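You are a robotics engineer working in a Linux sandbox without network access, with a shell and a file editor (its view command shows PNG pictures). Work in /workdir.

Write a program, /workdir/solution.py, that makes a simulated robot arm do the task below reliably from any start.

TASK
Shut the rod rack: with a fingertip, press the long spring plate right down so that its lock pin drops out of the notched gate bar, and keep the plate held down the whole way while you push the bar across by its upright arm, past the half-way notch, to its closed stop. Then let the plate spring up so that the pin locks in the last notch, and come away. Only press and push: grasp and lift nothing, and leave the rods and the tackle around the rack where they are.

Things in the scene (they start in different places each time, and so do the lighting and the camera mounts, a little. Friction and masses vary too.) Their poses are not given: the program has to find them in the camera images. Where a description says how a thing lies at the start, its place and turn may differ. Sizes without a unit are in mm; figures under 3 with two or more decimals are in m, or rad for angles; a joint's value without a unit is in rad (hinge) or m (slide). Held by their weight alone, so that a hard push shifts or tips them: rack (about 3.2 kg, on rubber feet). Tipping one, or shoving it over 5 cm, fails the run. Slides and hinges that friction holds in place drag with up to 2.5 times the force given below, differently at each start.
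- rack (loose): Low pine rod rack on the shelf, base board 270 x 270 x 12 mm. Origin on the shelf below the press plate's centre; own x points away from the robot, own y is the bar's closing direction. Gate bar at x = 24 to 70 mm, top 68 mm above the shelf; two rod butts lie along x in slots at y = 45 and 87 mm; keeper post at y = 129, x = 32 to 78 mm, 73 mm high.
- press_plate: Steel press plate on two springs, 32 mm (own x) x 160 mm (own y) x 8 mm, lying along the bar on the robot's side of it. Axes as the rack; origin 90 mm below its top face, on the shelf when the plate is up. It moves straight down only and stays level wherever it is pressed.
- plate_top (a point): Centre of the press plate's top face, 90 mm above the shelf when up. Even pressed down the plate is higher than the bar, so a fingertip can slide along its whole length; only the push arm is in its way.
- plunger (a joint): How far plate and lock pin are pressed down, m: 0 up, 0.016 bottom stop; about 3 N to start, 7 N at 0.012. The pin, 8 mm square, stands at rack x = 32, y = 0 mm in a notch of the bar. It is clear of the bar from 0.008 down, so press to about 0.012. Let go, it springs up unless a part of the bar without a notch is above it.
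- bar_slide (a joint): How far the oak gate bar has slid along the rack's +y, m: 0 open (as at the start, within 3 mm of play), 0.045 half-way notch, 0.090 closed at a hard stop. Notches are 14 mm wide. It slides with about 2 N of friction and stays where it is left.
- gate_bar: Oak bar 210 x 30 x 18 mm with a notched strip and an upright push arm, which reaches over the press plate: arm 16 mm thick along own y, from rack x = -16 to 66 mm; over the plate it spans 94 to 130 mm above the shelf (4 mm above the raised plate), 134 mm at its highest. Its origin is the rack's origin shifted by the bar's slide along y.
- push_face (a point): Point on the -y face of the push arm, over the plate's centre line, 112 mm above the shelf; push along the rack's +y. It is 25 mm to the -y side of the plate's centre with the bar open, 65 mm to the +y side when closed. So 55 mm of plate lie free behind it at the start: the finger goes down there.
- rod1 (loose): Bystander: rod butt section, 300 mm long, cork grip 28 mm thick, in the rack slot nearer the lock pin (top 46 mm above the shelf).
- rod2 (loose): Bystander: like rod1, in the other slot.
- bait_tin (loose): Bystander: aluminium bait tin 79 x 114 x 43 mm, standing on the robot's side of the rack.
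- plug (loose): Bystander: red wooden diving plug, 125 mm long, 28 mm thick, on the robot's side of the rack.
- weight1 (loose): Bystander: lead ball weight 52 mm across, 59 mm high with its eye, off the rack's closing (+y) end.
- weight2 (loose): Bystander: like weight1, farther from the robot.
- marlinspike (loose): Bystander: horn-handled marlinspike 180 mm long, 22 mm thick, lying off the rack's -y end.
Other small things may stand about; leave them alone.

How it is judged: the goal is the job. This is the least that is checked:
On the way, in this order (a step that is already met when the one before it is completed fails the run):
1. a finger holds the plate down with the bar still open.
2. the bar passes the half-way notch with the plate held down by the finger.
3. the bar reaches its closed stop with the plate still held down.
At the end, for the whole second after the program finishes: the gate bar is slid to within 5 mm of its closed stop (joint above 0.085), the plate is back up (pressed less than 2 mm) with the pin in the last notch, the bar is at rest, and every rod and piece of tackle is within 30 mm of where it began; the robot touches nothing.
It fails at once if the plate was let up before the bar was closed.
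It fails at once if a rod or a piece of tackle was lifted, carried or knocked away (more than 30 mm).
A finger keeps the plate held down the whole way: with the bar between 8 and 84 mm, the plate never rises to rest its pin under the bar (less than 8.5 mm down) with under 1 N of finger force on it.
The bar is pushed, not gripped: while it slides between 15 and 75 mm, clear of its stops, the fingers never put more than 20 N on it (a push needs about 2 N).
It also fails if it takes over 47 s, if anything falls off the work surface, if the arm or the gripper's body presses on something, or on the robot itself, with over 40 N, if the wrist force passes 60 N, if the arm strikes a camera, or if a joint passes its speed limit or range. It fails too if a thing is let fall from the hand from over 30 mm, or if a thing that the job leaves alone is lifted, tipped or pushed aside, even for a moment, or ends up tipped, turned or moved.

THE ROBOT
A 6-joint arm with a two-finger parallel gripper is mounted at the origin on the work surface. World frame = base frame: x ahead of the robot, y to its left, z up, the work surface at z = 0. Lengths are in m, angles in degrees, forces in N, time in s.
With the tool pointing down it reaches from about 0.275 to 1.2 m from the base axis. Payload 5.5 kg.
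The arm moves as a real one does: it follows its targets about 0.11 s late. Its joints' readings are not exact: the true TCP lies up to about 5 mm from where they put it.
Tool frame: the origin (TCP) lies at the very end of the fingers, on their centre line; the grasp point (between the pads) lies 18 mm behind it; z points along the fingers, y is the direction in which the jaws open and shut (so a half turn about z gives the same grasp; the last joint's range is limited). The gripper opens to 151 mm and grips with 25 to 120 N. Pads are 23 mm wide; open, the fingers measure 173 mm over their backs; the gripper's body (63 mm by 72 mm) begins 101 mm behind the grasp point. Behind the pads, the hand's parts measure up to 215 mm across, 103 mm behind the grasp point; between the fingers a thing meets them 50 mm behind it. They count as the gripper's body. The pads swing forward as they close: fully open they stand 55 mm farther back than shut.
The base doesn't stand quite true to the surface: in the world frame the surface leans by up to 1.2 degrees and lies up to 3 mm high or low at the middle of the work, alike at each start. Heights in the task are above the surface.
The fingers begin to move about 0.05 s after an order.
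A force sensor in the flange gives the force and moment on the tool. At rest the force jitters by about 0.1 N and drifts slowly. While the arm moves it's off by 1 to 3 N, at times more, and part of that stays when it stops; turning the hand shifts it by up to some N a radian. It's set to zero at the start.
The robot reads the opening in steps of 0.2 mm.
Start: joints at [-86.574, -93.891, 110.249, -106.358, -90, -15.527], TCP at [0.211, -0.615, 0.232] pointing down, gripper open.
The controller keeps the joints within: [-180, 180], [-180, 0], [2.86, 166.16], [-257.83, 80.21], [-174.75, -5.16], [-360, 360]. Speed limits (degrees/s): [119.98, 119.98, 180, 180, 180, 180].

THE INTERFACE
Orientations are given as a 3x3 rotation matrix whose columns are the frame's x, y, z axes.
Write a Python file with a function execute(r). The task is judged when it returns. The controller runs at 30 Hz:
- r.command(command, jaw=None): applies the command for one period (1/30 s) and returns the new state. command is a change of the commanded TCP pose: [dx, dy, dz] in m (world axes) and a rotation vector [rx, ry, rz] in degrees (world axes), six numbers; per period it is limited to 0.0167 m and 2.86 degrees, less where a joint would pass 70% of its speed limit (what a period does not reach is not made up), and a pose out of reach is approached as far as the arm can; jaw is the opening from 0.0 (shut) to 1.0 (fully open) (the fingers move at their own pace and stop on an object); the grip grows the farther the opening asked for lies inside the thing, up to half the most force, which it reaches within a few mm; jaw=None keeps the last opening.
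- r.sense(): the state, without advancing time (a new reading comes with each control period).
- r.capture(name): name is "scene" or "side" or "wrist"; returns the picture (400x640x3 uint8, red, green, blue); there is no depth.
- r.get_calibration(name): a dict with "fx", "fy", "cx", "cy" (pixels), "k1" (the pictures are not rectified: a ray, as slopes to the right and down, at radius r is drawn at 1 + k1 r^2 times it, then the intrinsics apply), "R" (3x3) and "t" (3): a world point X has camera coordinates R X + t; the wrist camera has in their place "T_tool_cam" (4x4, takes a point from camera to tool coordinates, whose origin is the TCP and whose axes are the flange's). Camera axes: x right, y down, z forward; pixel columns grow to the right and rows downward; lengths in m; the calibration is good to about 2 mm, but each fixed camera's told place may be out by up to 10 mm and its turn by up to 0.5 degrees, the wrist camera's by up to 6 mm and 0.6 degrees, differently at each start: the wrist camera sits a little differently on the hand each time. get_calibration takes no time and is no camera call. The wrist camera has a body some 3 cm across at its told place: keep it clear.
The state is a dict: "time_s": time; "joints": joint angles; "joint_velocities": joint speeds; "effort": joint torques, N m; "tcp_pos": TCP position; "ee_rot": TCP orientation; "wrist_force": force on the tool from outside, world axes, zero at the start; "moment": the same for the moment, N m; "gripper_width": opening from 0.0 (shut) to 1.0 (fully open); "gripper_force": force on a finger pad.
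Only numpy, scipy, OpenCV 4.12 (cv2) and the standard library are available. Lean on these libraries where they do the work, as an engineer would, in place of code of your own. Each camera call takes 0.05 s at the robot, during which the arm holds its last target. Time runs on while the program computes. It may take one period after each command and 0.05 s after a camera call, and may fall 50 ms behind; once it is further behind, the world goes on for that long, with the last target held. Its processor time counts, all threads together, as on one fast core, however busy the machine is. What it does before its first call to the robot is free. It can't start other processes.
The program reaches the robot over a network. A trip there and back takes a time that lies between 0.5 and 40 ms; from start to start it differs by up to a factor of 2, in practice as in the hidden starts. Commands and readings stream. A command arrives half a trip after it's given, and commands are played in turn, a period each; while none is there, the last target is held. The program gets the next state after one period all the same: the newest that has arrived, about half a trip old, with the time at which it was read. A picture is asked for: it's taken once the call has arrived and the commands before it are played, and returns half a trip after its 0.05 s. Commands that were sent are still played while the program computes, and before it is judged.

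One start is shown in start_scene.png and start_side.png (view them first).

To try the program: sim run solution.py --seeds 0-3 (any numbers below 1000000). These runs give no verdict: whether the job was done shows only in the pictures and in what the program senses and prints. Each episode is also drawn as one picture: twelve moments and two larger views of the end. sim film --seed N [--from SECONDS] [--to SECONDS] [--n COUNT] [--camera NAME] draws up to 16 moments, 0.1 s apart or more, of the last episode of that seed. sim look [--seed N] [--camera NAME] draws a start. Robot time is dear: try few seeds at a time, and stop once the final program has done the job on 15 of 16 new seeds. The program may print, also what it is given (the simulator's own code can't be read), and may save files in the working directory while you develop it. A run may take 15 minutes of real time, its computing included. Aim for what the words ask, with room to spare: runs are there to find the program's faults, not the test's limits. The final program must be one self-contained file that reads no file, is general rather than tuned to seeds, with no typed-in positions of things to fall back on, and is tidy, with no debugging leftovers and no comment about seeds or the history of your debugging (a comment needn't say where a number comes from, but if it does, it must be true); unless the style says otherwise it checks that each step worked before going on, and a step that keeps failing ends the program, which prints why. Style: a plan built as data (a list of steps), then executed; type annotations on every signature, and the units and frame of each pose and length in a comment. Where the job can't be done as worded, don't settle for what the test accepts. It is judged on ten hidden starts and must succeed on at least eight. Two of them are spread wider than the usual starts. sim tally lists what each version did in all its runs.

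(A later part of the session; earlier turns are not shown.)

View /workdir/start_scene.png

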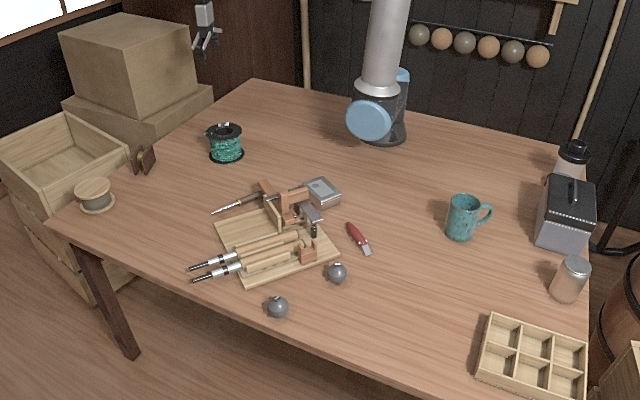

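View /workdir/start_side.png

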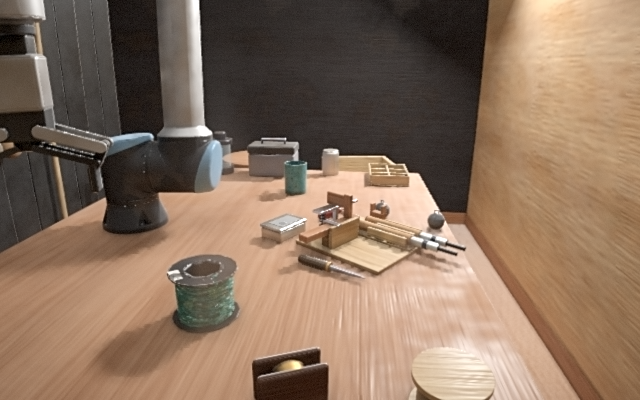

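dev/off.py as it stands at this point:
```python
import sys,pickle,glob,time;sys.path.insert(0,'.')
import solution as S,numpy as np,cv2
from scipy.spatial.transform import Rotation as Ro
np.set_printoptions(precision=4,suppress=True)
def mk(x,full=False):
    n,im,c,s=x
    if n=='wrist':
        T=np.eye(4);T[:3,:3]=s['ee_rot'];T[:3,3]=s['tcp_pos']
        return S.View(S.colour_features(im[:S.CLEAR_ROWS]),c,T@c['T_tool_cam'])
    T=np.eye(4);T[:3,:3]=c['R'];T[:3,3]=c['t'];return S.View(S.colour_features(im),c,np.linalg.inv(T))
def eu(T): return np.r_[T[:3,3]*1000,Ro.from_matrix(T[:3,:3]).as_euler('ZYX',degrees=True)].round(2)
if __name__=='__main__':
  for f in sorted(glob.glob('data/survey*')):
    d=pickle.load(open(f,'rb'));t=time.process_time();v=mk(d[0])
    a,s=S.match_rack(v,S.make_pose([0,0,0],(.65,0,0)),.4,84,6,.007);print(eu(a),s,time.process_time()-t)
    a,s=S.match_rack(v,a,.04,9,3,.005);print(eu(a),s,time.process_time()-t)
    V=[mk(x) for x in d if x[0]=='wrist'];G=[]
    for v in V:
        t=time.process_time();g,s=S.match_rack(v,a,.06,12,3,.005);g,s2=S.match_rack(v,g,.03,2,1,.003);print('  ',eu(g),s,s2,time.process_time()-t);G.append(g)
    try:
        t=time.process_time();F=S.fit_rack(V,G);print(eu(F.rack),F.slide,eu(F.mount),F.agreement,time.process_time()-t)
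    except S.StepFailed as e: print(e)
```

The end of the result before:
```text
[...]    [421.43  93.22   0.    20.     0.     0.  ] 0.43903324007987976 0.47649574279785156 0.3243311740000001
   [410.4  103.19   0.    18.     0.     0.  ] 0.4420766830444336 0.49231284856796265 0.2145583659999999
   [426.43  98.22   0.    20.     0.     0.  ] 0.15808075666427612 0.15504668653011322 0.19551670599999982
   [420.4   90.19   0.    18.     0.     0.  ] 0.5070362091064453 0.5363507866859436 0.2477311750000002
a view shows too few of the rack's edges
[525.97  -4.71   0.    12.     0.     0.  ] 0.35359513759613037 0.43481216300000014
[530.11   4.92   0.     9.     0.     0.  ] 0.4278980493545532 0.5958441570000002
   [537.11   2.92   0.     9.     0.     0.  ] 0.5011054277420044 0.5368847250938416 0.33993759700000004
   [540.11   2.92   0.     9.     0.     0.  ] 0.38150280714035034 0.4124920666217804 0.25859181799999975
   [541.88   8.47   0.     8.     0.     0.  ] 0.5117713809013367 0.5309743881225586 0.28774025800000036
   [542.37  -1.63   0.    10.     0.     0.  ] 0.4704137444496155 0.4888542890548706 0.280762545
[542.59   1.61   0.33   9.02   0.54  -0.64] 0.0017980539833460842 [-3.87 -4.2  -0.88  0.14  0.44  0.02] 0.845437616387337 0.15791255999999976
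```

```bash
cd /workdir; cat > dev/rec_tail.py <<'E'

_execute = execute
class _Rec:
    def __init__(s, r): s.r=r; s.log=[]; s.pics=[]; s.last=r.sense()
    def sense(s): return s.r.sense()
    def command(s,c,jaw=None):
        s.last=s.r.command(c,jaw=jaw); s.log.append((np.array(c),s.last)); return s.last
    def capture(s,n):
        im=s.r.capture(n); s.pics.append((n,im,s.r.get_calibration(n),s.last)); return im
    def get_calibration(s,n): return s.r.get_calibration(n)
def execute(r):
    import pickle,time
    np.set_printoptions(precision=4,suppress=True)
    rec=_Rec(r); jobs=[]; marks=[]
    global run_step
    old=run_step
    def run_step(step,job):
        jobs.append(job); marks.append((step.name,len(rec.log),rec.last['time_s'])); return old(step,job)
    try: _execute(rec)
    finally:
        j=jobs[0]; name="data/run_%d_%d.pkl"%(time.time(),j.rack[0,3]*1e4); print(name)
        pickle.dump(dict(log=rec.log,pics=rec.pics,rack=j.rack,mount=j.mount,touch=j.touch_z,marks=marks),open(name,"wb"))
E
cat solution.py dev/rec_tail.py > dev/rec.py; sim run dev/rec.py --seeds 0-1
```

```text
seed 0: ran (30.61 s, 1.21 s of it while the program computed)
  peaks (forces smoothed over 0.04 s; joint_speed as a share of its limit): {'wrist_N': 19.99, 'joint_speed': 0.39}
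  printed:
    scene 0.4278980493545532 [0.5301 0.0049 0.    ]
    wrist 0.5681999921798706 [0.5421 0.0069 0.    ]
    wrist 0.6095892786979675 [0.5391 0.0009 0.    ]
    wrist 0.537590742111206 [ 0.5451 -0.0021  0.    ]
    0.8118609406952966 0.0014811379409472515 [0.5431 0.0016 0.0008] [ 9.418   0.5985 -0.6292] [-0.0054 -0.0042 -0.0006]
    touch 0.09154558135909163
    press 7.109792922847533
    stop True 6.112173976347696e-05 16.19367198282637
    up [0.2439 3.9333 3.6211]
    free [-0.3716  0.0327 -0.0023]
    The rack is shut and locked.
    data/run_1799218493_5431.pkl
seed 1: ran (30.97 s, 1.61 s of it while the program computed)
  peaks (forces smoothed over 0.04 s; joint_speed as a share of its limit): {'wrist_N': 21.25, 'joint_speed': 0.44}
  printed:
    scene 0.5336201190948486 [0.437  0.0937 0.    ]
    wrist 0.5784193873405457 [0.4259 0.0967 0.    ]
    wrist 0.637214720249176 [0.4199 0.0937 0.    ]
    wrist 0.5257015228271484 [0.4229 0.0877 0.    ]
    0.8061224489795918 -0.00047325293125633107 [0.4247 0.0912 0.0011] [19.5324  0.4594 -0.7212] [ 0.0028 -0.0012  0.0001]
    touch 0.09208309957847702
    press 6.708315561324091
    stop True -2.5165215765024507e-05 16.2840573609812
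    up [-0.214   4.7155  3.3542]
    free [ 0.3253  0.0221 -0.9435]
    The rack is shut and locked.
    data/run_1799218490_4246.pkl
seed 0 drawn, picture: /workdir/pics/film_5_0.png
seed 1 drawn, picture: /workdir/pics/film_5_1.png
2 run
```

```bash
cd /workdir; cat > dev/plot.py <<'E'
import sys,pickle,glob;sys.path.insert(0,'.');sys.path.insert(0,'dev')
import numpy as np,cv2
rows=[]
for f in sys.argv[1:]:
    d=pickle.load(open(f,'rb'));R=d['rack'];i0=[m[1] for m in d['marks'] if m[0].startswith('touch')][0]
    L=d['log'][i0:];t=np.array([s['time_s'] for c,s in L]);P=(np.array([s['tcp_pos'] for c,s in L])-R[:3,3])@R[:3,:3]*1000
    F=np.array([s['wrist_force'] for c,s in L])@R[:3,:3];F-=F[10:14].mean(0)
    im=np.full((440,1700,3),255,'u1');X=(t-t[0])*100+30
    for g in range(-10,30,5): cv2.line(im,(0,320-g*11),(1700,320-g*11),(220,)*3);cv2.putText(im,str(g),(0,320-g*11),0,.4,(0,0,0))
    for y,c in((F[:,0],(0,0,255)),(-F[:,1],(0,160,0)),(F[:,2],(255,0,0)),(d['touch']*1000-P[:,2],(0,0,0)),(P[:,1]/5+10,(200,0,200)),(P[:,0],(0,180,220))):
        cv2.polylines(im,[np.c_[X,320-y*11].astype('i4')],False,c,1,cv2.LINE_AA)
    cv2.putText(im,f+' red Fx, green drag, blue load, black depth, magenta y/5+10',(40,14),0,.5,(0,0,0));rows.append(im)
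    print([(m[0],round(m[2],1)) for m in d['marks']])
cv2.imwrite('pics/plot.png',np.vstack(rows))
E
python3 dev/plot.py data/run_*; sim film --seed 0 --from 15 --to 28 --n 12 --camera wrist
```

View /workdir/pics/plot.png

View /workdir/pics/film_5_0.png

```text
[('find the rack', 0.0), ('measure the rack', 0.0), ('hover over the plate', 8.6), ('touch the plate', 12.4), ('press the plate', 14.8), ('push the bar', 16.3), ('release the plate', 23.0), ('come away', 26.2)]
[('find the rack', 0.0), ('measure the rack', 0.0), ('hover over the plate', 8.1), ('touch the plate', 12.0), ('press the plate', 14.3), ('push the bar', 15.9), ('release the plate', 22.6), ('come away', 25.9)]
picture: /workdir/pics/part_0_0.png
```

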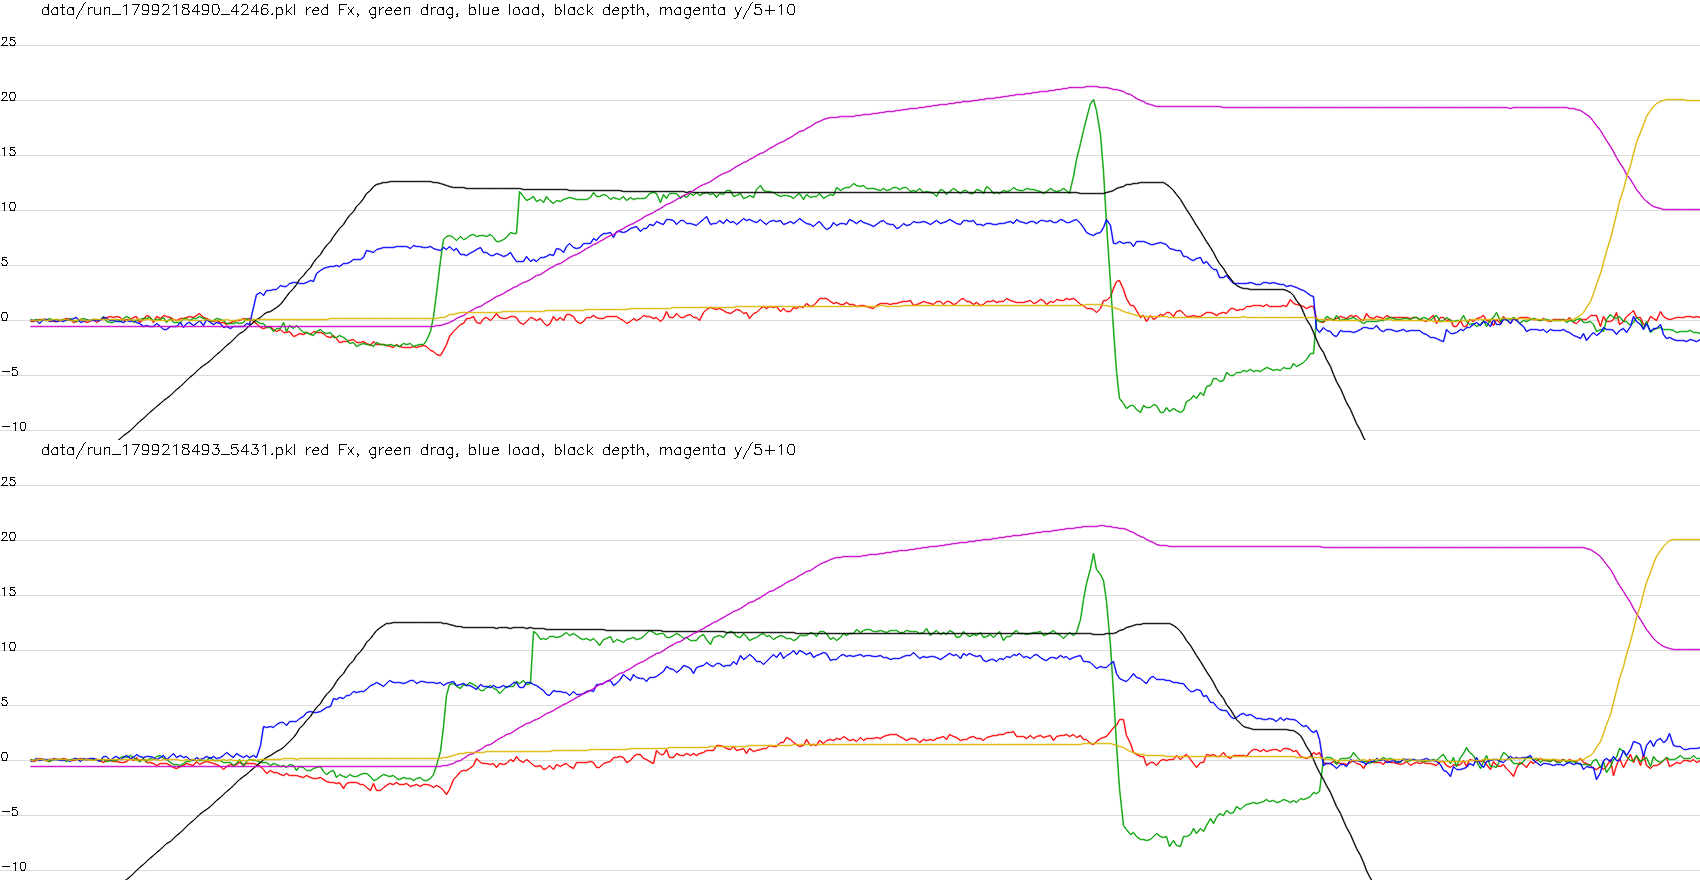

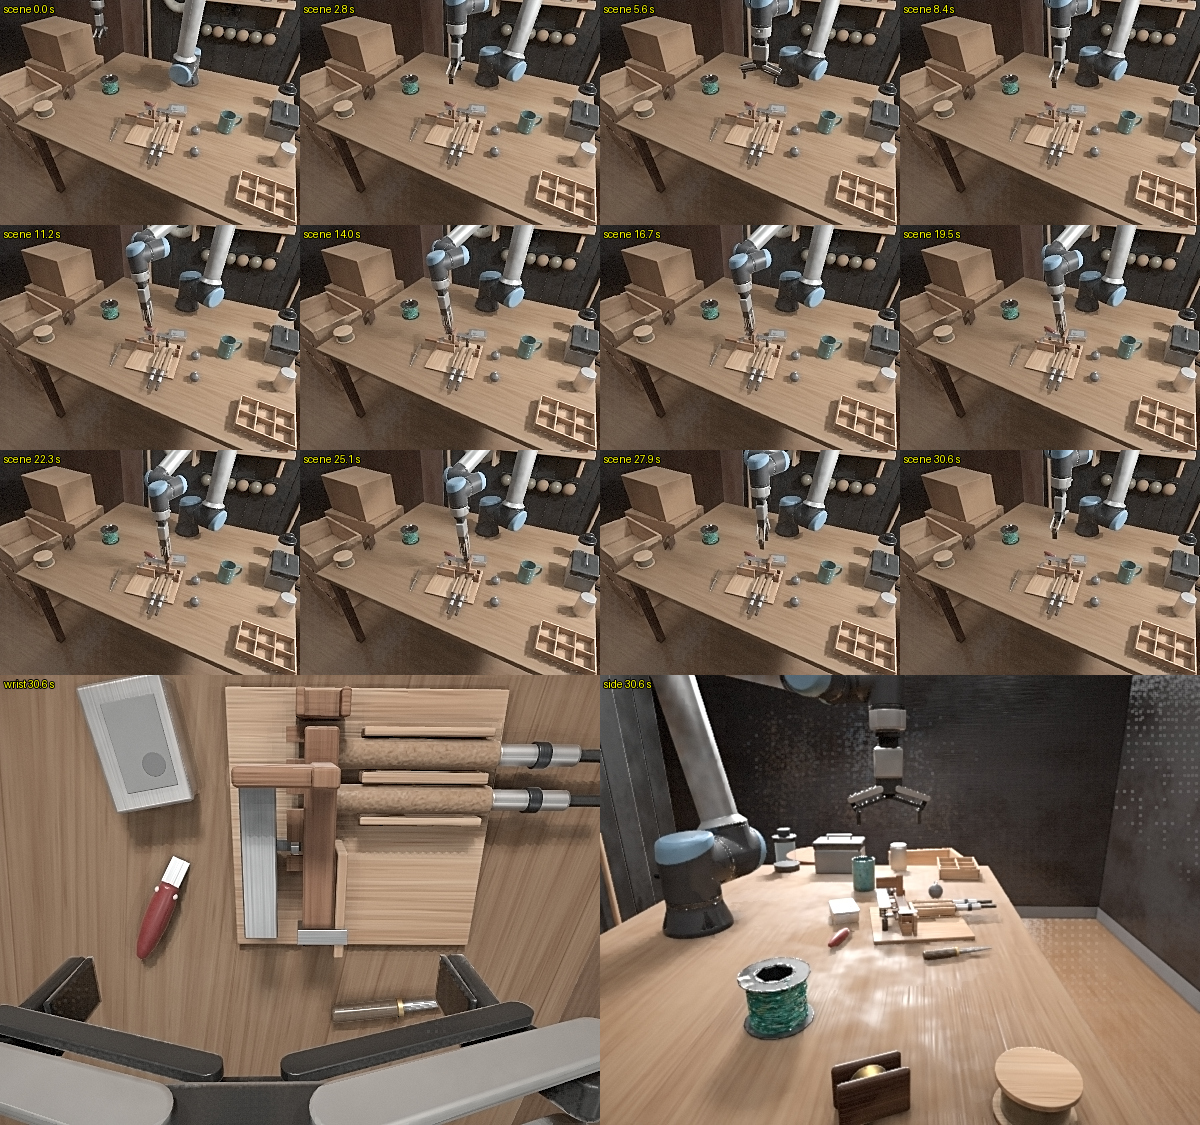

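```bash
cd /workdir; cat > dev/cap.py <<'E'
import pickle,time
def execute(r):
    c=r.get_calibration('scene')
    pickle.dump(('scene',r.capture('scene'),c,r.sense()),open("data/cap_%d.pkl"%(time.time()*1000),"wb"))
E
sim run dev/cap.py --seeds 100-123 | tail -3
cat > dev/sc.py <<'E'
from off import *
T=[]
for f in sorted(glob.glob('data/cap_*')):
    x=pickle.load(open(f,'rb'));v=mk(x)
    maps=[];om=cv2.matchTemplate
    def mt(*a): m=om(*a);maps.append(m);return m
    cv2.matchTemplate=mt
    a,s=S.match_rack(v,S.make_pose([0,0,0],(.65,0,0)),.4,84,6,.007);cv2.matchTemplate=om
    M=np.array(maps);k,i,j=np.unravel_index(M.argmax(),M.shape);M[max(0,k-3):k+4,max(0,i-6):i+7,max(0,j-6):j+7]=0
    b,s2=S.match_rack(v,a,.04,9,3,.005);print(eu(b)[[0,1,3]],round(s,2),'second',round(float(M.max()),2),round(s2,2))
    im=cv2.resize(x[1],None,fx=1.5,fy=1.5)
    for B in S.part_bounds(0)[[0,1,5]]:
        P=np.array([[B[0,p],B[1,q],B[2,1]] for p,q in((0,0),(0,1),(1,1),(1,0))]);cv2.polylines(im,[(v.project(S.transform(b,P))*1.5).astype('i4')],True,(0,255,0),1)
    c=(v.project(S.transform(b,np.array([.1,0,0])))*1.5).astype(int);T.append(cv2.getRectSubPix(im,(300,240),tuple(map(float,c))))
cv2.imwrite('pics/sc.png',np.vstack([np.hstack(T[i:i+6]) for i in range(0,len(T)-5,6)])[...,::-1])
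E
PYTHONPATH=dev python3 dev/sc.py
```

View /workdir/pics/sc.png

View /workdir/pics/part_0_0.png

```text
seed 123: ran (1.36 s)
  peaks (forces smoothed over 0.04 s; joint_speed as a share of its limit): {'wrist_N': 0.04, 'joint_speed': 0.0}
24 run
Traceback (most recent call last):
  File "/workdir/dev/sc.py", line 1, in <module>
    from off import *
  File "/workdir/dev/off.py", line 2, in <module>
    import solution as S,numpy as np,cv2
  File "/workdir/solution.py", line 19, in <module>
    import cv2
ModuleNotFoundError: No module named 'cv2'
```

```text
The path /workdir/pics/sc.png does not exist. Please provide a valid path.
```

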